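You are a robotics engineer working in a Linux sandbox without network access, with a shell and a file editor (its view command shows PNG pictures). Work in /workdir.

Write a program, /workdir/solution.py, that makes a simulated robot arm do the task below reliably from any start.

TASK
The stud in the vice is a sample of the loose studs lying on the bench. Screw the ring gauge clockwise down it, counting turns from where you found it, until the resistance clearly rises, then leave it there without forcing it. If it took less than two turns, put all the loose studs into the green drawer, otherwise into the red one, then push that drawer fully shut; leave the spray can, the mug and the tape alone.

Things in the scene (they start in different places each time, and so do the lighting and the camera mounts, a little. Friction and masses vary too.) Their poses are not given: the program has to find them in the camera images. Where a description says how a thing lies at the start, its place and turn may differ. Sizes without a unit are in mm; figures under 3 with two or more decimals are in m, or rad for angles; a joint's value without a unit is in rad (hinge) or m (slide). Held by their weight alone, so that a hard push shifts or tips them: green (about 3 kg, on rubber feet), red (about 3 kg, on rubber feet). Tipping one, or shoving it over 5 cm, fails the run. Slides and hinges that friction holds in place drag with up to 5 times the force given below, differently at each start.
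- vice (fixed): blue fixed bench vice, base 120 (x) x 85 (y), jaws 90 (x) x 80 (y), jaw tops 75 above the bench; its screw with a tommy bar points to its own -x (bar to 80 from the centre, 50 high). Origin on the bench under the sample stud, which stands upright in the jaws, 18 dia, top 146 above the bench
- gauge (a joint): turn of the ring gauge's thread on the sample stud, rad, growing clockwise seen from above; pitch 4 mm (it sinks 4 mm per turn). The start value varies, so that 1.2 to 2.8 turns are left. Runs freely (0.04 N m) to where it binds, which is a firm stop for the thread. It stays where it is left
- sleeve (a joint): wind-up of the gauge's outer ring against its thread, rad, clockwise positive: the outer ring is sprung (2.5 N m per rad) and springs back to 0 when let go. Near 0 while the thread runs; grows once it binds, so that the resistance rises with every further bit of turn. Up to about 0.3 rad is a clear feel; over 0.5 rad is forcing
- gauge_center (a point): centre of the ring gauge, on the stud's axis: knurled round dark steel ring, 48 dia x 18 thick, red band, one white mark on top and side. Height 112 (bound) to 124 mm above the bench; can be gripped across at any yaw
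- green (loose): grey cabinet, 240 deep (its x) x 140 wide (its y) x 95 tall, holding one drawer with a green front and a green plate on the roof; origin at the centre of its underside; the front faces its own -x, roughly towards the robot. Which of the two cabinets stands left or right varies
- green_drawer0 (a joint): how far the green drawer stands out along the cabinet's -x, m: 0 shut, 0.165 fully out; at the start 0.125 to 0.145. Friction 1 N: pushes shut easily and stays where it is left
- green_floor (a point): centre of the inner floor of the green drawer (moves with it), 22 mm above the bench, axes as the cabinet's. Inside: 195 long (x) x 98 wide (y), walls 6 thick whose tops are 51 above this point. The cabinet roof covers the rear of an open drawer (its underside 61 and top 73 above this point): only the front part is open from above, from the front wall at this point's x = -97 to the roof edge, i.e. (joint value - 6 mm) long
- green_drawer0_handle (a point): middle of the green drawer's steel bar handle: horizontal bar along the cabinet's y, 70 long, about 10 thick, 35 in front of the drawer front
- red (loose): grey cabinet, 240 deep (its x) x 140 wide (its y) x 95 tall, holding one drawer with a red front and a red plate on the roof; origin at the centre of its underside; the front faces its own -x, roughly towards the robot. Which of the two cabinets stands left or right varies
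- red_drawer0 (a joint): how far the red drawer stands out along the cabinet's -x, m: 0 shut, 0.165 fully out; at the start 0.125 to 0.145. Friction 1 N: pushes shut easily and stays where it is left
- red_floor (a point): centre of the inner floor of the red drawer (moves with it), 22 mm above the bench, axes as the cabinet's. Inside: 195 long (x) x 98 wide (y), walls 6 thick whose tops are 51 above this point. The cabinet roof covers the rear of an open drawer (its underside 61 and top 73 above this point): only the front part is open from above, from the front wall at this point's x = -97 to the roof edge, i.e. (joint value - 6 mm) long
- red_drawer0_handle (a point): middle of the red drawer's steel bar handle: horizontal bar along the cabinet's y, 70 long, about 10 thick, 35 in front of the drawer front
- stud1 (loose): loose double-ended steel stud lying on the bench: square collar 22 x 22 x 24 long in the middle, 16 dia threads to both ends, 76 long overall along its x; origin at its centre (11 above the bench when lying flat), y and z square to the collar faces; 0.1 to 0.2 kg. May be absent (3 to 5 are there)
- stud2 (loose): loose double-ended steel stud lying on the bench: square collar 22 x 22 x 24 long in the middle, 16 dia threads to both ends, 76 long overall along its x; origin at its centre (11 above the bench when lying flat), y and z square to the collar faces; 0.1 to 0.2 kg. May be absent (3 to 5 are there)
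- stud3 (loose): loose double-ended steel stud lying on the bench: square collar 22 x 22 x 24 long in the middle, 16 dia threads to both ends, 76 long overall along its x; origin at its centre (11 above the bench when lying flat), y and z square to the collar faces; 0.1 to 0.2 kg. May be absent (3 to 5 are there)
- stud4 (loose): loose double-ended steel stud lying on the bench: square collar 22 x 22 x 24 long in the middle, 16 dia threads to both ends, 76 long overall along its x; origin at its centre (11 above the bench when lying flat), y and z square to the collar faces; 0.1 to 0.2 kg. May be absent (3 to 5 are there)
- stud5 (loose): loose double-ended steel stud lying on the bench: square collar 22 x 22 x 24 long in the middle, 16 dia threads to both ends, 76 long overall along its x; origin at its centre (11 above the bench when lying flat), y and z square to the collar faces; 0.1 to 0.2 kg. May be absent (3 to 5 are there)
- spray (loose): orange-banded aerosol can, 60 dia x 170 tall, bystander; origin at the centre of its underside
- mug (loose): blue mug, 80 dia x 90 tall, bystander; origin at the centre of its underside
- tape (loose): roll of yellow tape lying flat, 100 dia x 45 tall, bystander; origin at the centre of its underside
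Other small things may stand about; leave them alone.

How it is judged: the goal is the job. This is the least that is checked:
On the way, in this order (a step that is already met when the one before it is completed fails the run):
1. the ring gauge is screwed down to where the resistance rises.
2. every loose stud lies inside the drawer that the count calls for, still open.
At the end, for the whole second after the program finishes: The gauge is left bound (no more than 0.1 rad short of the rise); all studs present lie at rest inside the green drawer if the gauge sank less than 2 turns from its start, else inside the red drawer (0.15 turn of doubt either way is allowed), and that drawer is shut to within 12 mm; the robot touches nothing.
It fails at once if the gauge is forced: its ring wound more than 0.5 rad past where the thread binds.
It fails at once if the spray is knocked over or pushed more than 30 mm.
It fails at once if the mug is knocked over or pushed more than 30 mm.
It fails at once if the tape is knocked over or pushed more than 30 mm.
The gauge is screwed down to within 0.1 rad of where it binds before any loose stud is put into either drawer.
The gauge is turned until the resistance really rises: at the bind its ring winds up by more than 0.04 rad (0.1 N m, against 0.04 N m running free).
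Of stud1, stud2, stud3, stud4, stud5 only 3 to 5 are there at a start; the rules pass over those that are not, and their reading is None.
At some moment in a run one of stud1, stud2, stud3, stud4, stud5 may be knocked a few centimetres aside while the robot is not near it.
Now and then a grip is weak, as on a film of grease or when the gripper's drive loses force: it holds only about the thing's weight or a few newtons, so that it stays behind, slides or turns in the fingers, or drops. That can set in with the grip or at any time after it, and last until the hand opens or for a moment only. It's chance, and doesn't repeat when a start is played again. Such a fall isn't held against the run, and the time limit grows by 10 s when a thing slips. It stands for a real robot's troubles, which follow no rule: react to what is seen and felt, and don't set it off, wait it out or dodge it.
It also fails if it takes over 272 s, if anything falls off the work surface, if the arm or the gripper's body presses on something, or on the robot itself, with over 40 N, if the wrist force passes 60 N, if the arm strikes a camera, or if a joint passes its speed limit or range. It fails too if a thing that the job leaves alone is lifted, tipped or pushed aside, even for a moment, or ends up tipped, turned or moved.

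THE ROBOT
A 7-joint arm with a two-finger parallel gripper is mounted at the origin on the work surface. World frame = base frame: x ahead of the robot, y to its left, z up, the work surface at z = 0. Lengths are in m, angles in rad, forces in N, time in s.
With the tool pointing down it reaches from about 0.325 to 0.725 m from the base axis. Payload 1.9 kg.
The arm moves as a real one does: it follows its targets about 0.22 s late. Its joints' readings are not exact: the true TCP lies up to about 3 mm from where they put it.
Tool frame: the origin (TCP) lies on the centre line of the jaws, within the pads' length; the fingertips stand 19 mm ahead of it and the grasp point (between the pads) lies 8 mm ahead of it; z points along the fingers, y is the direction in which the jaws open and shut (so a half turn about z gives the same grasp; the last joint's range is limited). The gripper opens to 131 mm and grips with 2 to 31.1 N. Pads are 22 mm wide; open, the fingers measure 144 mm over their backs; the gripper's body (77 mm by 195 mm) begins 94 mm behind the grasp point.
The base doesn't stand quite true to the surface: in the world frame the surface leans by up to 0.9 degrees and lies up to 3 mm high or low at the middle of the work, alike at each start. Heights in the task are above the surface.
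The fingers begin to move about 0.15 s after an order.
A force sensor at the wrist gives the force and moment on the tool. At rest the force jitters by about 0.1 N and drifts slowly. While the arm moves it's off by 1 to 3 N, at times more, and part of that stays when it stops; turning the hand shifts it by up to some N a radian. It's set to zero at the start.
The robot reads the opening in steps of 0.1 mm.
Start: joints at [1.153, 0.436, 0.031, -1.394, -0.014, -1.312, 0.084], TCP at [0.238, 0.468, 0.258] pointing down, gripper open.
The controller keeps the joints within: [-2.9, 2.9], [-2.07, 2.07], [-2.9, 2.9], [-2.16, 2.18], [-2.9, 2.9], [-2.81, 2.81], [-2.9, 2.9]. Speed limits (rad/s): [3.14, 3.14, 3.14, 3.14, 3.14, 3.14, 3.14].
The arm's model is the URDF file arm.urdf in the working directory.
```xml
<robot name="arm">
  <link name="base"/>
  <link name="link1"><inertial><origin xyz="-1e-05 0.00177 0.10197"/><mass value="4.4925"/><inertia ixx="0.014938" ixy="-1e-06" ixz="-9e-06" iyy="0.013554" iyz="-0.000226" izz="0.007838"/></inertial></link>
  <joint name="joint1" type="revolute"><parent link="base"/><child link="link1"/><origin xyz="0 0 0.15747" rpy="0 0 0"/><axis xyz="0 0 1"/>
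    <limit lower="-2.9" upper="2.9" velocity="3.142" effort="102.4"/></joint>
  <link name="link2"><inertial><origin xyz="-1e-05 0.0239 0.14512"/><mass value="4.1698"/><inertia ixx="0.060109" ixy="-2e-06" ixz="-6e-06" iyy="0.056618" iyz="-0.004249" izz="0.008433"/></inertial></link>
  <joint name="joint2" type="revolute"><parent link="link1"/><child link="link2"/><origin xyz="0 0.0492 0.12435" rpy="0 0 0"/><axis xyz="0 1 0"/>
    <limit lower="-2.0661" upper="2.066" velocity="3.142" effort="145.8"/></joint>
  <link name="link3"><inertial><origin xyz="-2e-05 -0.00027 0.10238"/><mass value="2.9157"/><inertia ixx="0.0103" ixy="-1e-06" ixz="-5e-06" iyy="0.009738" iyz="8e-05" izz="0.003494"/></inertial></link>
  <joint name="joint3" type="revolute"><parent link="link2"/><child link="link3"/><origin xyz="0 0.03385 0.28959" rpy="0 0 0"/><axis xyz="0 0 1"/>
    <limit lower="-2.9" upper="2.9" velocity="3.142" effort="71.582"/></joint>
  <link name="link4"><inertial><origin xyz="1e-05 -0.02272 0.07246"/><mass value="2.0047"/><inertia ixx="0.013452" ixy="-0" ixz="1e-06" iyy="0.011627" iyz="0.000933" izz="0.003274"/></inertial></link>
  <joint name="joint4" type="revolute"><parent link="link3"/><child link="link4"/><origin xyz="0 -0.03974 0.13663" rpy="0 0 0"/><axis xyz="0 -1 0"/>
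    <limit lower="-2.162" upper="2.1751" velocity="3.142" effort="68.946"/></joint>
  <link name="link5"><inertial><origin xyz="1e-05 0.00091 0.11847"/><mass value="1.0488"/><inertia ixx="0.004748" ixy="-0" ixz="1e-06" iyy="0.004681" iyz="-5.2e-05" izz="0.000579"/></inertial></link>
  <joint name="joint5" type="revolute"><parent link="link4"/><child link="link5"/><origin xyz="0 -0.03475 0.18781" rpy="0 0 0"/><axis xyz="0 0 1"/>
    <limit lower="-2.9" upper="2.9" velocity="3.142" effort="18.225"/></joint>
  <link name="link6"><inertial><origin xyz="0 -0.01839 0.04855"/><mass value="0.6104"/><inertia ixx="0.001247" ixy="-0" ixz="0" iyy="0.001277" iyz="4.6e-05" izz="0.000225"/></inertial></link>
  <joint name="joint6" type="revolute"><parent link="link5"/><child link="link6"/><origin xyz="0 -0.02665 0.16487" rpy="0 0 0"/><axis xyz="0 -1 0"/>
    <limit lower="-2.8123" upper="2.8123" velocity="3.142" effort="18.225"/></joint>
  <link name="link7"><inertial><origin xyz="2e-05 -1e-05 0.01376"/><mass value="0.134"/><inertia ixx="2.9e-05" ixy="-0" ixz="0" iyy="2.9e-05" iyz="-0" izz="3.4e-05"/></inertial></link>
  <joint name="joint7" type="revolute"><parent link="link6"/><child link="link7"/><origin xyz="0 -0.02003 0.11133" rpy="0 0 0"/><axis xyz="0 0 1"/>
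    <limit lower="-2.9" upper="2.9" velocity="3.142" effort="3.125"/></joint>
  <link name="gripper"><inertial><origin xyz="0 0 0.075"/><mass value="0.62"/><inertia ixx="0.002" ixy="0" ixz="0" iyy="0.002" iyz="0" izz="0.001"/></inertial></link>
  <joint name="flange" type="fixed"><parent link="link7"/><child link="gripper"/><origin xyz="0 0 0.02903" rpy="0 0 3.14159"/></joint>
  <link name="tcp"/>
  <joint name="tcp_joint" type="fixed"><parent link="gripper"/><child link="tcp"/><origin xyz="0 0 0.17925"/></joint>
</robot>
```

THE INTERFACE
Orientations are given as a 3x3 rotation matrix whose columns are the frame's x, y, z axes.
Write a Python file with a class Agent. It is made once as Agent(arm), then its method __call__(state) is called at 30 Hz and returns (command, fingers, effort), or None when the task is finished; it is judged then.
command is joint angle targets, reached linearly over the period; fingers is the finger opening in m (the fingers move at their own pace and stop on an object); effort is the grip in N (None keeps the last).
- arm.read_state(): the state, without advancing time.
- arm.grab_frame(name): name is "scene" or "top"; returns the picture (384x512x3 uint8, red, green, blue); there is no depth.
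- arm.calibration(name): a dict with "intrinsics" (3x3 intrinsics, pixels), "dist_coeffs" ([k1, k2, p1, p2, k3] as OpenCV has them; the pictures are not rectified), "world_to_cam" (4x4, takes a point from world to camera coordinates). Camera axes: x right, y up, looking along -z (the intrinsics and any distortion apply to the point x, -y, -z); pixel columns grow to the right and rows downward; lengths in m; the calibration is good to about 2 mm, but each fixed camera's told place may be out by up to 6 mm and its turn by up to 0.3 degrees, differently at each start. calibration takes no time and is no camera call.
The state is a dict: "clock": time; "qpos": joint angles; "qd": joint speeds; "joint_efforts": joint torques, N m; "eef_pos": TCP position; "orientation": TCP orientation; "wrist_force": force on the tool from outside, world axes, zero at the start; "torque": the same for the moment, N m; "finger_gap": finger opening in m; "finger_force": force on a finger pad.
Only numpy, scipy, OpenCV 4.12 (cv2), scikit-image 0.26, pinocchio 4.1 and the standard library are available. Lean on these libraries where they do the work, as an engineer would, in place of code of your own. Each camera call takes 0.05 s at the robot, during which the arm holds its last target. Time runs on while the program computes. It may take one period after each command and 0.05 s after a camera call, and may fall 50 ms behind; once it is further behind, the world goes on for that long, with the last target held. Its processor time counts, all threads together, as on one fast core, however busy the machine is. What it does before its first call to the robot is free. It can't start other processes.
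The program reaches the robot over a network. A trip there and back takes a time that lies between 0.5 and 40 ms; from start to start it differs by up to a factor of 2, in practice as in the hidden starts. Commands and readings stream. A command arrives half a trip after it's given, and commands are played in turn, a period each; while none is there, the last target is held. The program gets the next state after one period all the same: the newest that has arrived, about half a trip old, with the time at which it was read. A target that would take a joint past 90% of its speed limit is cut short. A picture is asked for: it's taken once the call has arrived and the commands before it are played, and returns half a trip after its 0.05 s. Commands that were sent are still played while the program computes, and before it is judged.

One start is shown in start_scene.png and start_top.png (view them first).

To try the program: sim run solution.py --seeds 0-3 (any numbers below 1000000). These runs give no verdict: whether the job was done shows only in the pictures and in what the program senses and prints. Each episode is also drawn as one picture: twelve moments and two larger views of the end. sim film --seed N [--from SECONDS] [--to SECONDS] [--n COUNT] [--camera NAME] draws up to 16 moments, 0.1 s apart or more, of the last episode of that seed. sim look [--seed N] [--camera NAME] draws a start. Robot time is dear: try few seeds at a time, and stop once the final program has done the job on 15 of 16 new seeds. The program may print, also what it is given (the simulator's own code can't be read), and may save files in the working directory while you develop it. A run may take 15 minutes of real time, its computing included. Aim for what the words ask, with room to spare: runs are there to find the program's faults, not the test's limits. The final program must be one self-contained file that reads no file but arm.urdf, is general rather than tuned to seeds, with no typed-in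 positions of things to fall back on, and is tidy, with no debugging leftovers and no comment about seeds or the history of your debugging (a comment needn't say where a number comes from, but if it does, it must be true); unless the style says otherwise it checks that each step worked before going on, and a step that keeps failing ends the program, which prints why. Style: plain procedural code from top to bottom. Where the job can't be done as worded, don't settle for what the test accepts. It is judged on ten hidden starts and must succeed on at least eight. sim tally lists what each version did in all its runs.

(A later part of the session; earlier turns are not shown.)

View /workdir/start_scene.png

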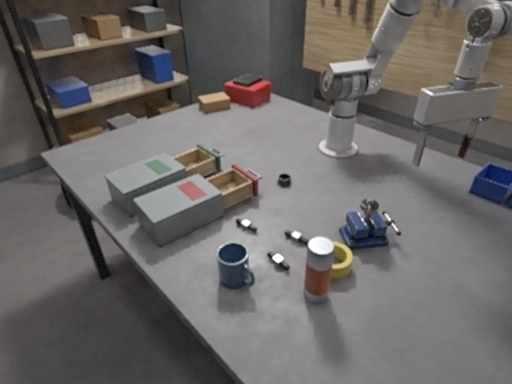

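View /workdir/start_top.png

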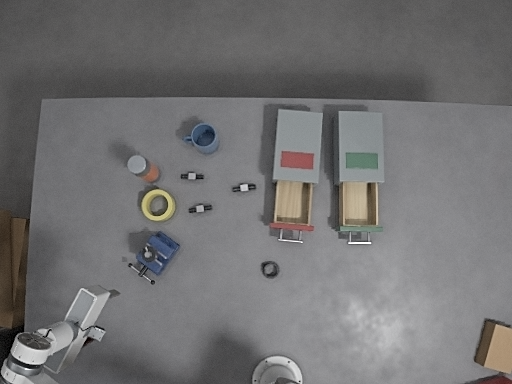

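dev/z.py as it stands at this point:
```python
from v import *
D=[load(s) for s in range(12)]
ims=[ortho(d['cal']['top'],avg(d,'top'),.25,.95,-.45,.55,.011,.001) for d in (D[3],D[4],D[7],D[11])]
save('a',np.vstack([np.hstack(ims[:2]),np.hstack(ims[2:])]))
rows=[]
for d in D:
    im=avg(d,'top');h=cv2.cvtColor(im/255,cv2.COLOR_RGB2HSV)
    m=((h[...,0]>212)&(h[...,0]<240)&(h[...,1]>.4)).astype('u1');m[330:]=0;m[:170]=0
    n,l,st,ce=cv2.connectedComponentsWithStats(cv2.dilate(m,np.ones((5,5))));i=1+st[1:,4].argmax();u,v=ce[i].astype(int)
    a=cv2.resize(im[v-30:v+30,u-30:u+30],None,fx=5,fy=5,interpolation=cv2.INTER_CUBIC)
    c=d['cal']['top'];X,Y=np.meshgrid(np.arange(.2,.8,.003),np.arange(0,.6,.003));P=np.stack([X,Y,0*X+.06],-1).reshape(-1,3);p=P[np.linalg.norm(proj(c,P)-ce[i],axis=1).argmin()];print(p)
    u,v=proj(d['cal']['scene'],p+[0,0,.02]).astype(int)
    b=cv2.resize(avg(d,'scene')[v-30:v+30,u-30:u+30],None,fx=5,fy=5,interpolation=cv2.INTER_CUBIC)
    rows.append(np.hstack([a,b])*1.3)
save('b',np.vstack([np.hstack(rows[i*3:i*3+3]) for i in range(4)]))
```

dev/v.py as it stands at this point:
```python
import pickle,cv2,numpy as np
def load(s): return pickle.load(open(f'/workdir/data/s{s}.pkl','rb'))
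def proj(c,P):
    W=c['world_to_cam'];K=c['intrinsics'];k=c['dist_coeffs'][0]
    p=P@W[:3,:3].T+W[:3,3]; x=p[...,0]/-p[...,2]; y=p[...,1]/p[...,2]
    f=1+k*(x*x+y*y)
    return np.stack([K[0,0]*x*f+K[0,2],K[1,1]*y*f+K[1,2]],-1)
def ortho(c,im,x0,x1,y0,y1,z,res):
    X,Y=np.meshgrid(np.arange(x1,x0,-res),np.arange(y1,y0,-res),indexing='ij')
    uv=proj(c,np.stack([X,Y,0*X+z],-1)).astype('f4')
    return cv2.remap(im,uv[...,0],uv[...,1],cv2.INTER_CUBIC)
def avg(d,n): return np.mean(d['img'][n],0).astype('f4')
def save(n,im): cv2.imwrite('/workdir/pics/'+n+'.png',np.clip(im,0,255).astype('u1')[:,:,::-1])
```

```bash
cd /workdir; mkdir -p data/look; for s in $(seq 100 171); do f=$(sim look --seed $s --camera top | awk '{print $2}'); mv $f data/look/t$s.png; done; ls data/look | wc -l
cat > solution.py <<'E'
"""Screw the ring gauge down, count its turns, sort the loose studs into the drawer
that the count calls for, and shut that drawer.

Everything that moves the arm is a generator yielding one command per control period,
so that do_job() at the end of the file reads as the job from top to bottom.

A hand pose is [x, y, z, yaw, tilt]. Its position is the pinch point, on the jaws' centre
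line just behind the fingertips; yaw is the heading of the tool's x axis, and tilt leans
the hand about the direction in which the jaws move. Units are m, rad, N and s.
"""
from itertools import combinations, product
from types import SimpleNamespace

import cv2
import numpy as np
import pinocchio as pin
from scipy import ndimage, optimize
from skimage import measure
from skimage.feature import peak_local_max

cv2.setNumThreads(1)

# Robot
PERIOD = 1 / 30
MODEL = pin.buildModelFromUrdf("arm.urdf")
DATA = MODEL.createData()
TCP = MODEL.getFrameId("tcp")
JOINT_LIMITS = np.array([2.9, 2.07, 2.9, 2.16, 2.9, 2.81, 2.9]) - 0.02
JOINT_SPEEDS = np.array([1.2, 1.0, 1.0, 1.4, 1.8, 1.8, 2.6])
MAX_TWIST = 2.5           # largest yaw of the hand against the arm's heading
PINCH_AHEAD = 0.012       # pinch point ahead of the TCP
TIP_AHEAD = 0.007         # fingertips ahead of the pinch point
PAD_HALF_WIDTH = 0.011
FINGER_THICKNESS = 0.0065
FULL_GRIP = 31.0
TOUCH_SPEED = 0.014
BENCH_DOUBT = 0.010       # how far the bench may lie from z = 0
HIGH = 0.205              # height at which the fingertips clear everything on the bench
LOW = 0.128               # height at which a carried stud clears the cabinets

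# Things
GAUGE_DIAMETER = 0.048
GAUGE_TOP = 0.127
GAUGE_GRIP_HEIGHT = 0.106
SAMPLE_TOP = 0.146
THREAD_PITCH = 0.004
RING_STIFFNESS = 2.5
BIND_TORQUE = 0.25
STROKE = 4.8
STUD_LENGTH = 0.076
COLLAR = 0.022
ROOF = 0.095
DRAWER_FLOOR = 0.022
DRAWER_WALL = 0.073
PLATE_TO_EDGE = 0.065     # from the middle of the roof plate to the roof's front edge
FRONT_THICKNESS = 0.014
HANDLE_AHEAD = 0.035
# Places for studs lying across the drawer, along it from the middle of its open part:
# three on the floor, then two on top of those.
SLOTS = (0.0, 0.032, -0.032, 0.016, -0.016)

# Plan view: the part of the bench that is searched, in cells
CELL = 0.002
PLAN_X = np.arange(0.22, 0.90, CELL)
PLAN_Y = np.arange(-0.54, 0.60, CELL)


class Failure(Exception):
    """A step that cannot be completed; the message says why."""


# ---------------------------------------------------------------- geometry

def heading(angle):
    return np.array([np.cos(angle), np.sin(angle)])


def wrap(angle, span=2 * np.pi):
    return (angle + span / 2) % span - span / 2


def to_world(frame, u, v):
    """World xy of the points (u, v) given in a frame that has .xy and .yaw."""
    along, across = heading(frame.yaw), heading(frame.yaw + np.pi / 2)
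    return frame.xy + np.multiply.outer(u, along) + np.multiply.outer(v, across)


def to_local(frame, xy):
    offset = xy - frame.xy
    return offset @ heading(frame.yaw), offset @ heading(frame.yaw + np.pi / 2)


def rectangle(frame, u_from, u_to, v_from, v_to):
    return to_world(frame, [u_from, u_to, u_to, u_from], [v_from, v_from, v_to, v_to])


def circle(xy, radius):
    return xy + radius * heading(np.linspace(0, 2 * np.pi, 24, endpoint=False)).T


# ---------------------------------------------------------------- pictures

def take_view(bot):
    """A white-balanced mean of top camera pictures, with the camera's model."""
    picture = np.mean([bot.arm.grab_frame("top") for _ in range(2)], axis=0, dtype=np.float32)
    calibration = bot.arm.calibration("top")
    world_to_cam = np.asarray(calibration["world_to_cam"])
    view = SimpleNamespace(
        rotation=np.diag([1, -1, -1]) @ world_to_cam[:3, :3],
        eye=np.linalg.inv(world_to_cam)[:3, 3] + np.append(bot.camera_shift, 0),
        intrinsics=np.asarray(calibration["intrinsics"]),
        distortion=np.asarray(calibration["dist_coeffs"]))
    bench = plan_view(view, picture, 0.0)[::4, ::4].reshape(-1, 3)
    view.rgb = (picture + 2) / np.median(bench, axis=0).astype(np.float32)
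    view.shade = np.log(view.rgb.mean(axis=2))
    return view


def sample(view, image, xy, z):
    """The values of a camera image at the world points xy (... x 2) at height z."""
    points = np.dstack([xy.reshape(1, -1, 2), np.broadcast_to(z, xy.shape[:-1]).reshape(1, -1)])
    pixels = cv2.projectPoints(points[0] - view.eye, view.rotation, np.zeros(3),
                               view.intrinsics, view.distortion)[0]
    values = ndimage.map_coordinates(image, pixels[:, 0, ::-1].T, order=1, mode="nearest")
    return values.reshape(xy.shape[:-1])


def plan_view(view, image, z):
    """A camera image redrawn on the plan's cells (rows x, columns y), true at height z."""
    cell_to_ray = view.rotation @ np.array([[0, CELL, PLAN_X[0] - view.eye[0]],
                                            [CELL, 0, PLAN_Y[0] - view.eye[1]],
                                            [0, 0, z - view.eye[2]]])
    maps = cv2.initUndistortRectifyMap(view.intrinsics, view.distortion, np.linalg.inv(cell_to_ray),
                                       np.eye(3), (len(PLAN_Y), len(PLAN_X)), cv2.CV_32FC1)
    return cv2.remap(image, *maps, cv2.INTER_LINEAR, borderMode=cv2.BORDER_REPLICATE)


def cell_to_xy(cells):
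    return np.asarray(cells) * CELL + [PLAN_X[0], PLAN_Y[0]]


def along_ray(view, xy, z_from, z_to):
    """Where the line of sight through xy at one height passes another height."""
    return view.eye[:2] + (xy - view.eye[:2]) * (view.eye[2] - z_to) / (view.eye[2] - z_from)


def plan_mask(points):
    """The plan's cells within the convex hull of some world points."""
    cells = np.round((points - cell_to_xy([0, 0]))[:, ::-1] / CELL).astype(np.int32)
    mask = np.zeros((len(PLAN_X), len(PLAN_Y)), np.uint8)
    return cv2.fillConvexPoly(mask, cv2.convexHull(cells), 1).astype(bool)


def tint(view, colour):
    """An image of how strongly each pixel shows a colour, whatever its brightness."""
    r, g, b = view.rgb.transpose(2, 0, 1)
    excess = {"red": r - g - 1.5 * np.abs(g - b),
              "green": g - np.maximum(r, (r + b) / 2) - np.maximum(b - g, 0),
              "blue": b - np.maximum(r, g),
              "orange": np.minimum(r - g, 3 * (g - b))}[colour]
    return excess / (r + g + b + 0.3)


def blobs(view, colour, z, threshold):
    """Patches of a colour, taken to lie at height z, each cut at half its own strength."""
    strength = cv2.GaussianBlur(plan_view(view, tint(view, colour), z), (0, 0), 1.0)
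    found = []
    for region in measure.regionprops(measure.label(strength > threshold), strength):
        if region.area * CELL ** 2 < 4e-4:
            continue
        values = region.image_intensity[region.image]
        xy = cell_to_xy(region.coords[values > np.percentile(values, 75) / 2])
        variances, axes = np.linalg.eigh(np.cov(xy.T))
        width, length = np.sqrt(12 * np.abs(variances))
        found.append(SimpleNamespace(xy=xy.mean(axis=0), width=width, length=length,
                                     area=len(xy) * CELL ** 2,
                                     yaw=np.arctan2(axes[1, 0], axes[0, 0])))
    return found


# ---------------------------------------------------------------- finding things

def find_cabinet(view, colour):
    """A cabinet's frame, at the middle of its roof's front edge, and its drawer's opening."""
    threshold = {"red": 0.05, "green": 0.025}[colour]

    def misfit(blob):
        return np.hypot(blob.width - 0.048, blob.length - 0.097)

    plate = min(blobs(view, colour, ROOF, threshold), key=misfit, default=None)
    if plate is None or misfit(plate) > 0.025:
        raise Failure(f"cannot see the {colour} cabinet")
    plate.yaw = wrap(plate.yaw, np.pi)
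    fronts = []
    for blob in blobs(view, colour, 0.05, threshold):
        u, v = to_local(plate, blob.xy)
        if -0.28 < u < -0.04 and abs(v) < 0.05 and blob.length > 0.09 and blob.width < 0.035:
            fronts.append(blob)
    if not fronts:
        raise Failure(f"cannot see the front of the {colour} drawer")
    inward = plate.xy - max(fronts, key=lambda blob: blob.area).xy
    yaw = np.arctan2(inward[1], inward[0])
    return SimpleNamespace(colour=colour, xy=plate.xy - PLATE_TO_EDGE * heading(yaw), yaw=yaw,
                           opening=np.linalg.norm(inward) - PLATE_TO_EDGE - FRONT_THICKNESS / 2)


def find_vice(view):
    """The vice's frame: a bright stud top in a dark ring, within a large blue patch."""
    angles = heading(np.linspace(0, 2 * np.pi, 20, endpoint=False)).T
    blue = tint(view, "blue")

    def around(image, centres, radius, z):
        return sample(view, image, centres[:, None] + radius * angles, z)

    def gauge_score(centres):
        top = np.percentile(around(view.shade, centres, 0.006, SAMPLE_TOP), 25, axis=1)
        ring = np.percentile(around(view.shade, centres, 0.017, GAUGE_TOP), 70, axis=1)
        ring_blue = around(blue, centres, 0.019, GAUGE_TOP).mean(axis=1)
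        jaws_blue = around(blue, centres, 0.030, GAUGE_TOP).mean(axis=1)
        return top - ring + 5 * (jaws_blue - 2 * np.abs(ring_blue))

    blue_cells = (plan_view(view, blue, 0.05) > 0.05).astype(np.float32)
    blue_share = cv2.blur(blue_cells, (round(0.11 / CELL),) * 2)
    guesses = cell_to_xy(peak_local_max(blue_share, min_distance=25, threshold_abs=0.2, num_peaks=3))
    if not len(guesses):
        raise Failure("cannot see the vice")
    steps = np.array(list(product(np.linspace(-1, 1, 21), repeat=2)))
    centres = (guesses[:, None] + 0.03 * steps).reshape(-1, 2)
    scores = gauge_score(centres)
    if scores.max() < 0.5:
        raise Failure("cannot see the gauge on the vice")

    centres = centres[scores.argmax()] + 0.005 * steps
    edge = (around(view.shade, centres, 0.007, SAMPLE_TOP)
            - around(view.shade, centres, 0.012, SAMPLE_TOP))
    xy = centres[np.sort(edge, axis=1)[:, 3:].mean(axis=1).argmax()]

    def bar_shade(yaw):
        """Darkest where the screw and the two knobs of the tommy bar are."""
        points = to_world(SimpleNamespace(xy=xy, yaw=yaw),
                          [-0.068, -0.080, -0.080, -0.080], [0, 0, -0.044, 0.044])
        return np.sum(sample(view, view.shade, points, 0.05) + 8 * sample(view, blue, points, 0.05))

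    return SimpleNamespace(xy=xy, yaw=min(np.radians(np.arange(0, 360, 2)), key=bar_shade))


def find_mark(view, gauge_xy):
    """The heading of the white mark on top of the gauge, or None if it does not stand out."""
    angles = np.radians(np.arange(0, 360, 4))
    points = gauge_xy + np.multiply.outer([0.014, 0.017, 0.020], heading(angles).T)
    shade = sample(view, view.shade, points, GAUGE_TOP)
    profile = ndimage.gaussian_filter1d((shade.mean(axis=0) + shade.min(axis=0)) / 2, 1, mode="wrap")
    best = angles[profile.argmax()]
    rival = profile[np.abs(wrap(angles - best)) > 0.7].max()
    return best if profile.max() - rival > 0.12 else None


def support_under(view, xy, cabinets):
    """The height of what a stud seen at xy on the bench's plan lies on, and whose drawer that is."""
    for cabinet in cabinets:
        u, v = to_local(cabinet, along_ray(view, xy, COLLAR / 2, ROOF + COLLAR / 2))
        if 0 < u < 0.24 and abs(v) < 0.07:
            return ROOF, None
        u, v = to_local(cabinet, along_ray(view, xy, COLLAR / 2, DRAWER_FLOOR + COLLAR / 2))
        if -cabinet.opening < u < 0.03 and abs(v) < 0.055:
            return DRAWER_FLOOR, cabinet.colour
    return 0.0, None


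def stud_score(shade_at):
    """How much darker both threaded ends are than the collar and than their surroundings.

    shade_at(points) gives the mean shade at points (along, across) in the stud's frame.
    """
    collar = shade_at([(-0.006, -0.005), (-0.006, 0.005), (0.006, -0.005), (0.006, 0.005)])
    scores = []
    for side in (-1, 1):
        end = shade_at([(side * u, v) for u in (0.018, 0.026, 0.034) for v in (-0.004, 0.004)])
        beside = [shade_at([(side * 0.022, v), (side * 0.032, v)]) for v in (-0.014, 0.014)]
        beyond = shade_at([(side * 0.044, 0)])
        scores.append(np.minimum(collar, (beside[0] + beside[1] + beyond) / 3) - end)
    return np.minimum(*scores)


def fit_stud(view, stud):
    """Refine a stud's pose by correlating the picture with a soft-edged drawing of a stud."""
    u, v = (a.ravel() for a in np.mgrid[-0.046:0.0461:0.002, -0.016:0.0161:0.002])

    def inside(half_length, half_width):
        return (1 + np.tanh((half_length - np.abs(u)) / 0.002)) * \
               (1 + np.tanh((half_width - np.abs(v)) / 0.002)) / 4

    collar = inside(0.012, COLLAR / 2)
    drawing = 0.3 * collar - inside(STUD_LENGTH / 2, 0.008) + inside(0.012, 0.008)
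    z = stud.level + COLLAR / 2 * (1 + collar)

    def moved(step):
        return SimpleNamespace(xy=stud.xy + 0.001 * step[:2], yaw=stud.yaw + 0.03 * step[2])

    def mismatch(step):
        return -np.corrcoef(sample(view, view.shade, to_world(moved(step), u, v), z), drawing)[0, 1]

    result = optimize.minimize(mismatch, np.zeros(3), method="Nelder-Mead", options={
        "initial_simplex": 1.5 * np.eye(4, 3), "xatol": 0.25, "fatol": 1, "maxfev": 50})
    best = moved(result.x)
    stud.xy, stud.yaw, stud.match = best.xy, best.yaw, -result.fun


def stud_outline(stud, margin=0.0):
    half_length, half_width = STUD_LENGTH / 2 + margin, COLLAR / 2 + margin
    return rectangle(stud, -half_length, half_length, -half_width, half_width)


def find_studs(view, vice, cabinets):
    """All the studs in sight: on the bench, in a drawer or on a cabinet."""
    shade = cv2.GaussianBlur(plan_view(view, view.shade, COLLAR / 2), (0, 0), 0.8)
    border = 26
    padded = np.pad(shade, border, mode="edge")
    rows, columns = shade.shape

    def scores_at(yaw):
        def shade_at(points):
            offsets = to_world(SimpleNamespace(xy=0, yaw=yaw), *np.transpose(points))
            corners = border + np.round(offsets / CELL).astype(int)
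            return sum(padded[i:i + rows, j:j + columns] for i, j in corners) / len(points)
        return stud_score(shade_at)

    yaws = np.radians(np.arange(0, 180, 10))
    scores = np.array([scores_at(yaw) for yaw in yaws])
    best = scores.max(axis=0)
    for outline, top in vice_solids(vice):
        best[silhouette(view, outline, top, top)] = 0

    candidates = []
    for i, j in peak_local_max(best, min_distance=4, threshold_abs=0.25, num_peaks=14):
        xy = cell_to_xy([i, j])
        level, drawer = support_under(view, xy, cabinets)
        stud = SimpleNamespace(xy=along_ray(view, xy, COLLAR / 2, level + COLLAR / 2),
                               yaw=yaws[scores[:, i, j].argmax()], level=level, drawer=drawer)
        fit_stud(view, stud)
        stud.score = best[i, j]
        if stud.match > 0.6:
            candidates.append(stud)

    # The ends of two neighbours can look like a third stud: keep the best set without overlaps.
    outlines = [stud_outline(stud, -0.005).astype(np.float32) * 1000 for stud in candidates]
    clashes = {(a, b) for a, b in combinations(range(len(candidates)), 2)
               if cv2.intersectConvexConvex(outlines[a], outlines[b])[0] > 40}
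    sets = [chosen for size in range(6) for chosen in combinations(range(len(candidates)), size)
            if clashes.isdisjoint(combinations(chosen, 2))]
    chosen = max(sets, key=lambda chosen: sum(candidates[k].match for k in chosen))
    return [candidates[k] for k in chosen]


# ---------------------------------------------------------------- obstacles

def vice_solids(vice):
    """The vice as upright prisms: (outline, height)."""
    return [(rectangle(vice, -0.060, 0.060, -0.043, 0.043), 0.030),
            (rectangle(vice, -0.048, 0.048, -0.041, 0.041), 0.075),
            (rectangle(vice, -0.088, -0.045, -0.008, 0.008), 0.060),
            (rectangle(vice, -0.087, -0.073, -0.051, 0.051), 0.058),
            (circle(vice.xy, GAUGE_DIAMETER / 2), SAMPLE_TOP)]


def cabinet_solids(cabinet):
    front = -cabinet.opening - FRONT_THICKNESS
    return [(rectangle(cabinet, 0, 0.24, -0.07, 0.07), ROOF),
            (rectangle(cabinet, front, 0, -0.055, -0.049), DRAWER_WALL),
            (rectangle(cabinet, front, 0, 0.049, 0.055), DRAWER_WALL),
            (rectangle(cabinet, front, 0, -0.055, 0.055), DRAWER_FLOOR),
            (rectangle(cabinet, front, -cabinet.opening + 0.006, -0.064, 0.064), 0.088),
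            (rectangle(cabinet, front - HANDLE_AHEAD - 0.005, front, -0.037, 0.037), 0.062)]


def silhouette(view, outline, bottom, top):
    """The cells of the bench that a prism hides from the camera."""
    return plan_mask(np.vstack([along_ray(view, outline, z, 0.0) for z in (bottom, top)]))


def height_map(view, vice, cabinets, studs):
    """How high everything but the studs stands over each cell.

    Whatever is coloured or very dark, and is not modelled, counts as being as tall as the mug.
    """
    solids = vice_solids(vice) + [solid for cabinet in cabinets for solid in cabinet_solids(cabinet)]
    for band in blobs(view, "orange", 0.075, 0.11):
        outward = band.xy - view.eye[:2]
        solids.append((circle(band.xy + 0.02 * outward / np.linalg.norm(outward), 0.042), 0.175))

    heights = np.zeros((len(PLAN_X), len(PLAN_Y)), np.float32)
    explained = np.zeros(heights.shape, bool)
    for outline, top in solids:
        heights = np.maximum(heights, top * plan_mask(outline))
        explained |= silhouette(view, outline, 0.0, top)
    for stud in studs:
        explained |= silhouette(view, stud_outline(stud), stud.level, stud.level + COLLAR)

    rgb = cv2.GaussianBlur(plan_view(view, view.rgb, 0.0), (0, 0), 0.8)
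    grey = rgb.mean(axis=2)
    surroundings = cv2.medianBlur(np.clip(grey * 100, 1, 255).astype(np.uint8), 41) / 100
    other = (np.ptp(rgb, axis=2) > 0.16 * (grey + 0.3)) | (grey < 0.55 * surroundings)
    other &= ~ndimage.binary_dilation(explained, iterations=4)
    labels = measure.label(other)
    other &= np.bincount(labels.ravel())[labels] > 20
    other = ndimage.binary_fill_holes(ndimage.binary_closing(other, iterations=3))
    return np.maximum(heights, 0.09 * other)


def with_studs(heights, studs):
    for stud in studs:
        heights = np.maximum(heights, (stud.level + COLLAR) * plan_mask(stud_outline(stud)))
    return heights


def obstacle_points(heights, xy, level):
    """Points on the tops and sides of all that rises above a level within a hand's span of xy."""
    cells = np.argwhere(heights > level + 0.005)
    cells = cells[np.linalg.norm(cell_to_xy(cells) - xy, axis=1) < 0.17]
    on_side = (heights - ndimage.minimum_filter(heights, 3) > 0.005)[tuple(cells.T)]
    on_top = np.all(cells % 3 == 0, axis=1)
    points = np.column_stack([cell_to_xy(cells), heights[tuple(cells.T)]])
    sides = np.vstack([points[on_side] - [0, 0, depth] for depth in np.arange(0, 0.18, 0.015)])
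    return np.vstack([points[on_top], sides[sides[:, 2] > level], [*xy, -1.0]])


def hand_clearance(points, pose, gap):
    """The least distance from the fingers and the gripper's body to some points."""
    x, y, z = ((points - pose[:3]) @ hand_rotation(pose)).T

    def distance(*gaps):
        return np.sqrt(np.min(sum(np.maximum(g, 0) ** 2 for g in gaps)))

    fingers = distance(np.abs(x) - PAD_HALF_WIDTH,
                       np.abs(np.abs(y) - (gap + FINGER_THICKNESS) / 2) - FINGER_THICKNESS / 2,
                       z - TIP_AHEAD)
    body = distance(np.maximum(x - 0.026, -0.057 - x), np.abs(y) - 0.098, z + 0.098)
    return min(fingers, body - 0.002)


def travel_height(heights, start, end):
    """The height at which the fingers and a stud in them can pass from one place to another."""
    corridor = plan_mask(np.vstack([circle(start, 0.07), circle(end, 0.07)]))
    return float(np.clip(heights[corridor].max(initial=0) + 0.033, LOW, HIGH))


# ---------------------------------------------------------------- motion

def hand_rotation(pose):
    return pin.rpy.rpyToMatrix(np.pi, -pose[4], pose[3])


def solve_joints(joints, pose):
    """Joint angles for a hand pose, near the given ones and with joint 3 kept; None if there are none."""
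    rotation = hand_rotation(pose)
    position = pose[:3] - PINCH_AHEAD * rotation[:, 2]
    for _ in range(20):
        jacobian = pin.computeFrameJacobian(MODEL, DATA, joints, TCP, pin.LOCAL_WORLD_ALIGNED)
        tool = DATA.oMf[TCP]
        error = np.concatenate([position - tool.translation, pin.log3(rotation @ tool.rotation.T)])
        if np.abs(error).max() < 1e-5:
            elbow_bent = joints[3] < -0.2
            return joints if elbow_bent and np.all(np.abs(joints) < JOINT_LIMITS) else None
        jacobian[:, 2] = 0
        joints = joints + jacobian.T @ np.linalg.solve(jacobian @ jacobian.T + 1e-6 * np.eye(6), error)
    return None


def joint_path(joints, poses):
    """Joint angles along straight lines through some hand poses; None if the arm cannot follow."""
    path = [joints]
    for start, end in zip(poses, poses[1:]):
        for pose in np.linspace(start, end, 25)[1:]:
            joints = solve_joints(joints, pose)
            if joints is None or np.abs(joints - path[-1]).max() > 0.35:
                return None
            path.append(joints)
    return np.array(path)


def pose_at(xy, z, yaw, tilt=0.0):
    return np.array([*xy, z, yaw, tilt])


def equivalent_yaws(xy, yaw):
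    """The yaws, half a turn apart, that the wrist can take at xy; the least twisted first."""
    ahead = np.arctan2(xy[1], xy[0])
    twist = wrap(yaw - ahead, np.pi)
    return [ahead + t for t in (twist, twist - np.copysign(np.pi, twist)) if abs(t) < MAX_TWIST]


def measured_pinch(bot):
    return bot.state["eef_pos"] + PINCH_AHEAD * bot.state["orientation"][:, 2]


def command(bot, pose):
    """Spend one period going to a nearby pose."""
    joints = solve_joints(bot.joints, pose)
    if joints is None:
        raise Failure(f"the hand cannot reach {np.round(pose, 3)}")
    bot.pose, bot.joints = pose, joints
    yield joints, bot.gap, bot.grip


def wait(bot, duration):
    """Hold still; returns the mean wrist force and moment meanwhile."""
    readings = []
    for _ in range(round(duration / PERIOD)):
        yield bot.joints, bot.gap, bot.grip
        readings.append([bot.state["wrist_force"], bot.state["torque"]])
    return np.mean(readings, axis=0)


def move(bot, goal, speed=0.5):
    """Go to a pose in a straight line, starting and stopping smoothly."""
    start = bot.pose
    path = joint_path(bot.joints, [start, goal])
    if path is None:
        raise Failure(f"the hand cannot go to {np.round(goal, 3)}")
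    distance = np.linalg.norm(goal[:3] - start[:3])
    joint_time = np.max(np.abs(np.diff(path, axis=0)) / JOINT_SPEEDS) * (len(path) - 1)
    duration = max(np.pi / 2 * max(distance / speed, joint_time), np.sqrt(4 * distance), 0.1)
    for phase in np.linspace(0, np.pi, round(duration / PERIOD) + 1)[1:]:
        yield from command(bot, start + (goal - start) * (1 - np.cos(phase)) / 2)


def move_to_height(bot, z, speed=0.3):
    yield from move(bot, pose_at(bot.pose[:2], z, *bot.pose[3:]), speed)


def feel_along(bot, direction, legs, force_limit):
    """Advance over legs of (distance, speed) until something pushes back; returns whether it did.

    On contact the hand is left where it touched, no longer pressing.
    """
    yield from wait(bot, 0.3)
    rest_force, _ = yield from wait(bot, 0.13)
    direction = np.asarray(direction, float)
    steps = [speed * PERIOD for distance, speed in legs for _ in range(round(distance / speed / PERIOD))]
    resistance = 0.0
    for step in steps + [0.0] * 8:
        yield from command(bot, bot.pose + np.append(step * direction, [0, 0]))
        resistance += 0.6 * ((rest_force - bot.state["wrist_force"]) @ direction - resistance)
        if resistance > force_limit:
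            overshoot = (bot.pose[:3] - measured_pinch(bot)) @ direction
            yield from command(bot, bot.pose - np.append(overshoot * direction, [0, 0]))
            return True
    return False


def set_fingers(bot, gap, grip=FULL_GRIP):
    """Order a finger opening and wait until the fingers stand still; returns the opening."""
    bot.gap, bot.grip = gap, grip
    yield from wait(bot, 0.3)
    for _ in range(20):
        before = bot.state["finger_gap"]
        yield from wait(bot, 0.1)
        if abs(bot.state["finger_gap"] - before) < 0.0003:
            break
    return bot.state["finger_gap"]


def step_back_and_look(bot, twist=0.0):
    """Rise, draw the hand in towards the base, out of the camera's way, and take a view."""
    yield from move_to_height(bot, max(bot.pose[2], travel_height(bot.heights, bot.pose[:2], np.zeros(2))))
    ahead = np.arctan2(bot.pose[1], bot.pose[0])
    yield from move(bot, pose_at(0.29 * heading(ahead), 0.24, ahead + twist))
    yield from wait(bot, 0.2)
    return take_view(bot)


def travel_to(bot, goal):
    """Go over the things on the bench to above a pose."""
    z = max(travel_height(bot.heights, bot.pose[:2], goal[:2]), goal[2])
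    if bot.pose[2] < z - 0.002:
        yield from move_to_height(bot, z)
    yield from move(bot, pose_at(goal[:2], z, *goal[3:]))


# ---------------------------------------------------------------- the gauge

def straddle_gauge(bot, xy, yaw, gap):
    """Bring the open fingers down on both sides of the gauge."""
    bot.gap = gap
    yield from travel_to(bot, pose_at(xy, SAMPLE_TOP + 0.03, yaw))
    yield from move_to_height(bot, GAUGE_TOP + 0.025)
    if (yield from feel_along(bot, [0, 0, -1], [(bot.pose[2] - GAUGE_GRIP_HEIGHT, 0.05)], 6.0)):
        raise Failure("the fingers ran into something at the gauge")


def feel_gauge_centre(bot, xy):
    """Find the gauge's axis by pinching it lightly from two directions in turn.

    Off centre, one finger stops on the ring early: the opening says how far off the hand
    is, and the wrist force says to which side.
    """
    first_yaw = np.arctan2(xy[1], xy[0]) + STROKE / 2
    yield from straddle_gauge(bot, xy, first_yaw - np.pi / 2, 0.09)
    for attempt in range(6):
        yaw = first_yaw - np.pi / 2 * (attempt % 2 == 0)
        yield from move(bot, pose_at(xy, GAUGE_GRIP_HEIGHT, yaw))
        yield from wait(bot, 0.3)
        rest_force, _ = yield from wait(bot, 0.13)
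        yield from set_fingers(bot, 0.0, 6.0)
        force, _ = yield from wait(bot, 0.2)
        excess = bot.state["finger_gap"] - GAUGE_DIAMETER
        if excess < -0.01:
            raise Failure("the gauge is not between the fingers")
        jaw = heading(yaw + np.pi / 2)
        side = -np.sign((force - rest_force)[:2] @ jaw)
        error = (measured_pinch(bot)[:2] - xy) @ jaw - side * max(excess, 0) / 2
        print("centre", excess, (force - rest_force)[:2] @ jaw, (measured_pinch(bot)[:2] - xy) @ jaw, error)
        xy = xy + error * jaw
        yield from set_fingers(bot, 0.08)
        if attempt % 2 == 1 and abs(error) < 0.0015 or attempt >= 2 and abs(error) < 0.0015:
            return xy
    raise Failure("cannot centre the hand on the gauge")


def turn_gauge(bot):
    """Grip the gauge and turn it clockwise for one stroke, or until it binds, then let go.

    Returns how far the hand turned the thread, and whether the resistance rose.
    """
    if abs((yield from set_fingers(bot, 0.0)) - GAUGE_DIAMETER) > 0.004:
        raise Failure("the fingers did not close on the gauge")
    _, rest_moment = yield from wait(bot, 0.2)
    start, start_joint = bot.pose, bot.state["qpos"][6]

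    def turned_by(angle):
        return start - angle * np.array([0, 0, THREAD_PITCH / (2 * np.pi), 1, 0])

    angle, bound = 0.0, False
    while angle < STROKE and not bound:
        angle += 0.7 * PERIOD
        yield from command(bot, turned_by(angle))
        if bot.state["torque"][2] - rest_moment[2] > BIND_TORQUE:
            # The arm lags its target: call it back to where it is, and feel whether the resistance stays.
            angle = bot.state["qpos"][6] - start_joint + 0.03
            yield from command(bot, turned_by(angle))
            yield from wait(bot, 0.4)
            _, moment = yield from wait(bot, 0.2)
            bound = moment[2] - rest_moment[2] > 0.7 * BIND_TORQUE
    if bound:
        wind_up = (moment[2] - rest_moment[2]) / RING_STIFFNESS
        print(f"the resistance rose to {wind_up * RING_STIFFNESS:.2f} N m")
        angle -= wind_up
        yield from move(bot, turned_by(angle + 0.04))
    yield from wait(bot, 0.3)
    yield from set_fingers(bot, 0.08)
    return angle, bound


def screw_gauge_down(bot, view):
    """Screw the gauge down to where it binds; returns the number of turns that took.

    The fingers can slip on the ring, so each stroke is counted by the white mark.
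    """
    seen_xy = find_vice(view).xy
    mark = find_mark(view, seen_xy)
    xy = yield from feel_gauge_centre(bot, seen_xy)
    bot.camera_shift = xy - seen_xy
    print("shift", bot.camera_shift)
    first_yaw = np.arctan2(xy[1], xy[0]) + STROKE / 2
    yield from move(bot, pose_at(xy, GAUGE_GRIP_HEIGHT, first_yaw))
    yield from wait(bot, 0.3)

    total = 0.0
    for _ in range(8):
        by_hand, bound = yield from turn_gauge(bot)
        view = yield from step_back_and_look(bot, np.clip(STROKE / 2 - by_hand, 0, 1.5))
        last_mark, mark = mark, find_mark(view, xy)
        if mark is None or last_mark is None:
            print("the gauge's mark is unclear: counting this stroke by the hand")
            turned = by_hand
        else:
            turned = by_hand / 2 + wrap(last_mark - mark - by_hand / 2)
        total += turned
        print(f"stroke: hand {by_hand:.2f} rad, gauge {turned:.2f} rad")
        if bound:
            return total / (2 * np.pi)
        yield from straddle_gauge(bot, xy, first_yaw, 0.08)
    raise Failure("the gauge does not bind")


# ---------------------------------------------------------------- the studs

def survey(bot, view):
    """Find the studs and cabinets in a view, and renew the height map."""
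    vice = find_vice(view)
    cabinets = {colour: find_cabinet(view, colour) for colour in ("green", "red")}
    studs = find_studs(view, vice, cabinets.values())
    bot.heights = height_map(view, vice, cabinets.values(), studs)
    return studs, cabinets


def pinch_height(tilt):
    """The height of the pinch point over a surface that the fingertips touch."""
    return TIP_AHEAD * np.cos(tilt) + PAD_HALF_WIDTH * abs(np.sin(tilt))


def plan_grasp(bot, stud, studs):
    """The best way to take a stud, or None if there is no room for the hand.

    Upright across the collar is preferred, as only that grasp fits into the drawer.
    """
    heights = with_studs(bot.heights, [other for other in studs if other is not stud])
    points = obstacle_points(heights, stud.xy, stud.level)
    grasps = []
    for lean, width in product(np.radians([0, 15, 30]), (COLLAR, STUD_LENGTH)):
        direct = lean == 0 and width == COLLAR
        yaws = equivalent_yaws(stud.xy, stud.yaw + np.pi / 2 * (width == STUD_LENGTH))
        for yaw, tilt, play in product(yaws, {lean, -lean}, (0.010, 0.007, 0.005)):
            pose = pose_at(stud.xy, stud.level + pinch_height(tilt), yaw, tilt)
            clearance = hand_clearance(points, pose, width + 2 * play)
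            if clearance > 0.002:
                merit = (min(clearance, play) + 0.1 * min(clearance, 0.02) + 0.006 * direct
                         - 0.004 * lean - 0.0003 * (yaw != yaws[0]))
                grasps.append(SimpleNamespace(stud=stud, pose=pose, width=width, gap=width + 2 * play,
                                              direct=direct, merit=merit))
        if direct and any(grasp.merit > 0.013 for grasp in grasps) and can_reach(
                bot, max(grasps, key=lambda grasp: grasp.merit).pose):
            break
    grasps.sort(key=lambda grasp: -grasp.merit)
    return next((grasp for grasp in grasps if can_reach(bot, grasp.pose)), None)


def can_reach(bot, pose):
    """Whether the arm can go from where it is to above a pose, and down past it a little."""
    z = travel_height(bot.heights, bot.pose[:2], pose[:2])
    above, below = pose_at(pose[:2], z, *pose[3:]), pose - [0, 0, BENCH_DOUBT + 0.004, 0, 0]
    return joint_path(bot.joints, [bot.pose, above, below]) is not None


def holding(bot, grasp):
    return abs(bot.state["finger_gap"] - grasp.width) < 0.008


def pick_up(bot, grasp):
    """Feel down to the surface beside a stud, grip it and lift it; returns whether it is held."""
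    bot.gap = grasp.gap
    yield from travel_to(bot, grasp.pose)
    yield from move_to_height(bot, grasp.pose[2] + COLLAR + BENCH_DOUBT)
    legs = [(COLLAR, 0.022), (2 * BENCH_DOUBT + 0.003, TOUCH_SPEED)]
    yield from feel_along(bot, [0, 0, -1], legs, 3.0)
    print("touch", bot.pose[2] - grasp.pose[2])
    if bot.pose[2] > grasp.pose[2] + BENCH_DOUBT + 0.002:
        print("the fingers came down on something")
        return False
    yield from move_to_height(bot, bot.pose[2] + 0.0015)
    yield from wait(bot, 0.1)
    gap = yield from set_fingers(bot, 0.0)
    print("gap", gap)
    if abs(gap - grasp.width) > 0.003:
        print(f"the fingers closed to {gap * 1000:.0f} mm, which is not a good grip")
        yield from set_fingers(bot, grasp.gap)
        return False
    yield from move_to_height(bot, max(LOW, grasp.stud.level + 0.04))
    return holding(bot, grasp)


def let_go(bot, grasp):
    yield from wait(bot, 0.15)
    yield from set_fingers(bot, grasp.width + 0.006)


def set_aside(bot, grasp, studs):
    """Lay the held stud on a free part of the bench, where it can be taken by its collar."""
    heights = with_studs(bot.heights, [other for other in studs if other is not grasp.stud])
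    room = ndimage.distance_transform_edt(np.pad(heights == 0, 1))[1:-1, 1:-1] * CELL
    tall_room = ndimage.distance_transform_edt(heights < 0.1) * CELL
    cells = cell_to_xy(np.moveaxis(np.indices(heights.shape), 0, -1))
    merit = (np.minimum(np.minimum(room, tall_room - 0.055), 0.07)
             - 0.03 * np.linalg.norm(cells - bot.pose[:2], axis=2))
    merit[np.abs(np.linalg.norm(cells, axis=2) - 0.54) > 0.11] = -np.inf
    xy = cells[np.unravel_index(merit.argmax(), merit.shape)]
    tilt = bot.pose[4]
    poses = [pose_at(xy, pinch_height(tilt), np.arctan2(xy[1], xy[0]) + twist, tilt)
             for twist in (0.0, 0.8, -0.8, 1.6, -1.6)]
    points = obstacle_points(heights, xy, 0.0)
    poses.sort(key=lambda pose: -min(hand_clearance(points, pose, grasp.gap), 0.015))
    pose = next((pose for pose in poses if can_reach(bot, pose)), None)
    if pose is None:
        raise Failure("there is no place to lay a stud down")
    yield from travel_to(bot, pose)
    yield from move_to_height(bot, pose[2] + 0.045)
    yield from feel_along(bot, [0, 0, -1], [(0.03, 0.025), (0.015 + BENCH_DOUBT, TOUCH_SPEED)], 3.0)
    yield from let_go(bot, grasp)


def carry_round(bot, grasp, goal, other):
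    """Carry the held stud to above a pose, round the front of the other drawer if that is in the way."""
    start = bot.pose
    (_, v_start), (_, v_goal) = to_local(other, start[:2]), to_local(other, goal[:2])
    stops = []
    if v_start * v_goal < 0 and abs(v_start) > 0.07:
        front = -other.opening - FRONT_THICKNESS - HANDLE_AHEAD - 0.02
        for share, v in ((0.5, v_start), (0.9, v_goal)):
            xy = to_world(other, front, np.copysign(0.07, v))
            xy *= max(1, 0.40 / np.linalg.norm(xy))
            stops.append(pose_at(xy, LOW, start[3] + share * (goal[3] - start[3])))
    for stop in stops + [goal]:
        yield from travel_to(bot, stop)
        if not holding(bot, grasp):
            return False
    return True


def put_in_drawer(bot, grasp, drawer, other, slots):
    """Lay the held stud across the drawer in the first slot that has room; returns that slot or None."""
    for slot in slots:
        xy = to_world(drawer, -(drawer.opening - 0.006) / 2 + slot, 0.0)
        yaw = min(equivalent_yaws(xy, drawer.yaw + np.pi / 2), key=lambda yaw: abs(yaw - bot.pose[3]))
        if not (yield from carry_round(bot, grasp, pose_at(xy, LOW, yaw), other)):
            return None
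        on_floor = DRAWER_FLOOR + TIP_AHEAD + 0.0015
        slow_from = on_floor + BENCH_DOUBT + COLLAR * (abs(slot) == SLOTS[3])
        yield from move_to_height(bot, ROOF + TIP_AHEAD + BENCH_DOUBT)
        legs = [(bot.pose[2] - slow_from, 0.035), (slow_from - on_floor + BENCH_DOUBT + 0.003, TOUCH_SPEED)]
        yield from feel_along(bot, [0, 0, -1], legs, 3.5)
        print("place", slot, bot.pose[2] - on_floor)
        if not holding(bot, grasp):
            return None
        if bot.pose[2] < on_floor + COLLAR + BENCH_DOUBT:
            yield from let_go(bot, grasp)
            return slot
        print("the stud met something on its way into the drawer")
        yield from move_to_height(bot, LOW)
    return None


def store_studs(bot, colour, count):
    """Put every loose stud into a drawer, looking afresh before each; returns the cabinet as last seen."""
    slots, stored, setbacks = list(SLOTS), 0, 0
    drawer_shift = np.zeros(2)
    view = take_view(bot)
    while setbacks < 8:
        studs, cabinets = survey(bot, view)
        drawer = cabinets.pop(colour)
        other, = cabinets.values()
        loose = [stud for stud in studs if stud.drawer != colour]
        inside = [stud for stud in studs if stud.drawer == colour]
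        print("t", round(bot.state["clock"], 1), "open", drawer.opening, "inside", [np.round([*to_local(drawer, s.xy), wrap(s.yaw - drawer.yaw - np.pi / 2, np.pi), s.match], 4) for s in inside], "loose", len(loose))

        if stored == 1 and len(inside) == 1 and not drawer_shift.any():
            # The first stud shows where the hand really goes at this end of the bench.
            miss = to_world(drawer, -(drawer.opening - 0.006) / 2, 0.0) - inside[0].xy
            if np.linalg.norm(miss) < 0.012:
                drawer_shift = miss
        drawer.xy = drawer.xy + drawer_shift
        if not loose:
            if max(stored, len(inside)) < count:
                print("a stud is unaccounted for")
            return drawer

        grasps = [grasp for grasp in (plan_grasp(bot, stud, studs) for stud in loose) if grasp]
        if not grasps:
            raise Failure("there is no room for the hand at the remaining studs")
        grasp = max(grasps, key=lambda grasp: grasp.merit)
        print("grasp", grasp.pose.round(3), grasp.gap, grasp.merit)
        slot = None
        if (yield from pick_up(bot, grasp)):
            if grasp.direct:
                slot = yield from put_in_drawer(bot, grasp, drawer, other, slots[:3])
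            if slot is None and holding(bot, grasp):
                yield from set_aside(bot, grasp, studs)
        if slot is None:
            setbacks += 1
        else:
            stored += 1
            slots.remove(slot)
            slots.append(slot)
        view = yield from step_back_and_look(bot)
    raise Failure("the studs keep failing to get into the drawer")


# ---------------------------------------------------------------- the drawer

def shut_drawer(bot, drawer):
    """Push on the handle with closed fingers until the drawer stops, and check that it is shut."""
    for _ in range(3):
        run_up = 0.02
        handle = -drawer.opening - FRONT_THICKNESS - HANDLE_AHEAD - 0.005
        xy = to_world(drawer, handle - PAD_HALF_WIDTH - run_up, 0.0)
        poses = [pose_at(xy, 0.044, drawer.yaw, tilt) for tilt in (0.0, -0.15, -0.3)]
        pose = next((pose for pose in poses if can_reach(bot, pose)), None)
        if pose is None:
            raise Failure("the drawer's handle is out of reach")
        bot.gap = 0.0
        yield from travel_to(bot, pose)
        yield from move_to_height(bot, 0.08)
        if (yield from feel_along(bot, [0, 0, -1], [(bot.pose[2] - pose[2], 0.03)], 5.0)):
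            raise Failure("the fingers ran into something in front of the drawer")
        inward = np.append(heading(drawer.yaw), 0)
        legs = [(run_up + 0.008, 0.025), (max(drawer.opening - 0.02, 0), 0.04), (0.03, 0.01)]
        stopped = yield from feel_along(bot, inward, legs, 10.0)
        print("pushed", (bot.pose - pose)[:3] @ inward - run_up - drawer.opening)
        yield from move(bot, bot.pose - np.append(0.015 * inward, [0, 0]))
        drawer = find_cabinet((yield from step_back_and_look(bot)), drawer.colour)
        print("opening", drawer.opening)
        if stopped and drawer.opening < 0.006:
            return
    raise Failure(f"the {drawer.colour} drawer stays {drawer.opening * 1000:.0f} mm open")


# ---------------------------------------------------------------- the job

def do_job(bot):
    bot.joints = np.array(bot.state["qpos"])
    rotation = bot.state["orientation"]
    bot.pose = np.array([*measured_pinch(bot), np.arctan2(rotation[1, 0], rotation[0, 0]), 0.0])
    bot.gap, bot.grip = bot.state["finger_gap"], FULL_GRIP
    bot.camera_shift = np.zeros(2)

    view = take_view(bot)
    studs, _ = survey(bot, view)
    print(f"{len(studs)} loose studs")

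    turns = yield from screw_gauge_down(bot, view)
    colour = "green" if turns < 2 else "red"
    print(f"the gauge took {turns:.2f} turns: the studs go into the {colour} drawer")

    drawer = yield from store_studs(bot, colour, len(studs))
    yield from shut_drawer(bot, drawer)
    print(f"done: the {colour} drawer is shut")


class Agent:
    def __init__(self, arm):
        self.bot = SimpleNamespace(arm=arm)
        self.job = do_job(self.bot)

    def __call__(self, state):
        self.bot.state = state
        try:
            return next(self.job, None)
        except Failure as failure:
            print(f"stopped: {failure}")
            return None
E
cat > dev/tv.py <<'E'
import sys,os,time,glob;os.chdir('/workdir');sys.path[:0]=['.','dev']
from v import *;import solution as S;from types import SimpleNamespace as N
def mkbot(cal,ims):
    it=iter(list(ims)*8)
    b=N(arm=N(grab_frame=lambda n:next(it),calibration=lambda n:cal),camera_shift=np.zeros(2))
    b.pose=S.pose_at(.29*S.heading(.6),.24,.6);b.joints=S.joint_path(np.array([1.153,.436,.031,-1.394,-.014,-1.312,.084]),[np.array([.238,.468,.246,1.1,0]),b.pose])[-1];return b
def draw(b,view,studs,vice,mark,cabs,gr=()):
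    im=S.plan_view(view,view.rgb,.011)*120;im[(b.heights>0)&(S.ndimage.minimum_filter(b.heights,3)<b.heights)]=(255,255,0);im=np.clip(im,0,255).astype('u1')
    px=lambda p:np.round((np.array(p)-S.cell_to_xy([0,0]))[...,::-1]/S.CELL).astype('i4')
    for s in studs: cv2.polylines(im,[px(S.stud_outline(s,.004))],True,(0,255,0))
    for g in gr:
        if g and not g.direct: cv2.circle(im,tuple(px(g.pose[:2]).tolist()),6,(255,0,255),2)
    if mark is not None:
        c=S.along_ray(view,vice.xy,.127,.011);cv2.line(im,tuple(px(c+.03*S.heading(mark)).tolist()),tuple(px(c+.06*S.heading(mark)).tolist()),(255,0,0),2)
    return im[::-1,::-1].copy()
def test(name,cal,ims):
    b=mkbot(cal,ims);t=time.time();view=S.take_view(b)
    try:
        studs,cabs=S.survey(b,view);t1=time.time();vice=S.find_vice(view);mark=S.find_mark(view,vice.xy);t2=time.time()
        gr=[S.plan_grasp(b,s,studs) for s in studs]
    except S.Failure as e:
        print(name,'FAIL',e);return np.clip(S.plan_view(view,view.rgb,.011)*120,0,255).astype('u1')[::-1,::-1].copy()
    print(name,'%.2f %.2f'%(t1-t,time.time()-t2),len(studs),'min %.2f %.2f'%(min(s.score for s in studs),min(s.match for s in studs)),'open',[round(c.opening*1e3) for c in cabs.values()],'mark',None if mark is None else round(mark,1),'vyaw',round(S.wrap(vice.yaw),1),[None if g is None else ('D' if g.direct else ('C' if g.width<.05 else 'E')+'%d'%np.degrees(g.pose[4]))+':%d'%(g.merit*1e3) for g in gr])
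    im=draw(b,view,studs,vice,mark,cabs,gr);cv2.putText(im,str(name),(5,20),0,.6,(255,255,255));return im
def sheet(n,out):
    out=out+[out[0]*0]*(-len(out)%3);save(n,np.vstack([np.hstack(out[i:i+3]) for i in range(0,len(out),3)]))
if __name__=='__main__':
    if len(sys.argv)==1:
        sheet('a',[test(s,load(s)['cal']['top'],load(s)['img']['top']) for s in range(12)])
    else:
        cal=load(5)['cal']['top'];out=[test(s,cal,[cv2.imread(f'data/look/t{s}.png')[:,:,::-1]]) for s in range(int(sys.argv[1]),int(sys.argv[2]))]
        for k in range(0,len(out),18): sheet('l%d'%(k//18),out[k:k+18])
E
python3 dev/tv.py
```

```text
72
0 FAIL cannot see the gauge on the vice
1 FAIL cannot see the gauge on the vice
2 0.34 0.04 5 min 0.37 0.65 open [136, 140] mark 3.6 vyaw -0.8 ['D:18', 'D:17', 'D:17', 'D:17', None]
3 0.29 0.04 5 min 0.65 0.78 open [143, 147] mark 5.2 vyaw -0.1 ['D:14', 'D:17', 'E0:12', 'D:14', 'D:18']
4 0.25 0.04 5 min 0.65 0.78 open [144, 131] mark 2.3 vyaw -0.9 ['D:17', 'D:18', 'D:17', 'D:17', 'D:18']
5 0.26 0.03 4 min 0.63 0.79 open [143, 142] mark 1.3 vyaw -0.0 ['D:18', 'D:18', 'D:17', 'D:16']
6 0.22 0.03 4 min 0.45 0.84 open [144, 142] mark 1.6 vyaw 0.4 ['D:18', 'D:18', 'D:18', 'D:18']
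7 0.30 0.04 5 min 0.64 0.77 open [137, 137] mark 0.0 vyaw -0.5 ['D:17', 'D:18', 'D:17', 'D:17', 'E0:11']
8 0.23 0.03 3 min 0.72 0.85 open [142, 135] mark 3.0 vyaw 0.3 ['D:17', 'D:14', 'D:14']
9 0.26 0.03 4 min 0.59 0.78 open [146, 142] mark 3.2 vyaw 0.5 ['D:17', 'D:18', 'D:17', 'D:18']
10 0.19 0.03 3 min 0.58 0.87 open [144, 145] mark 2.9 vyaw -0.6 ['D:18', 'D:17', 'D:18']
11 0.24 0.03 3 min 0.63 0.80 open [128, 139] mark 1.6 vyaw -0.6 ['D:17', 'D:18', 'D:18']
```

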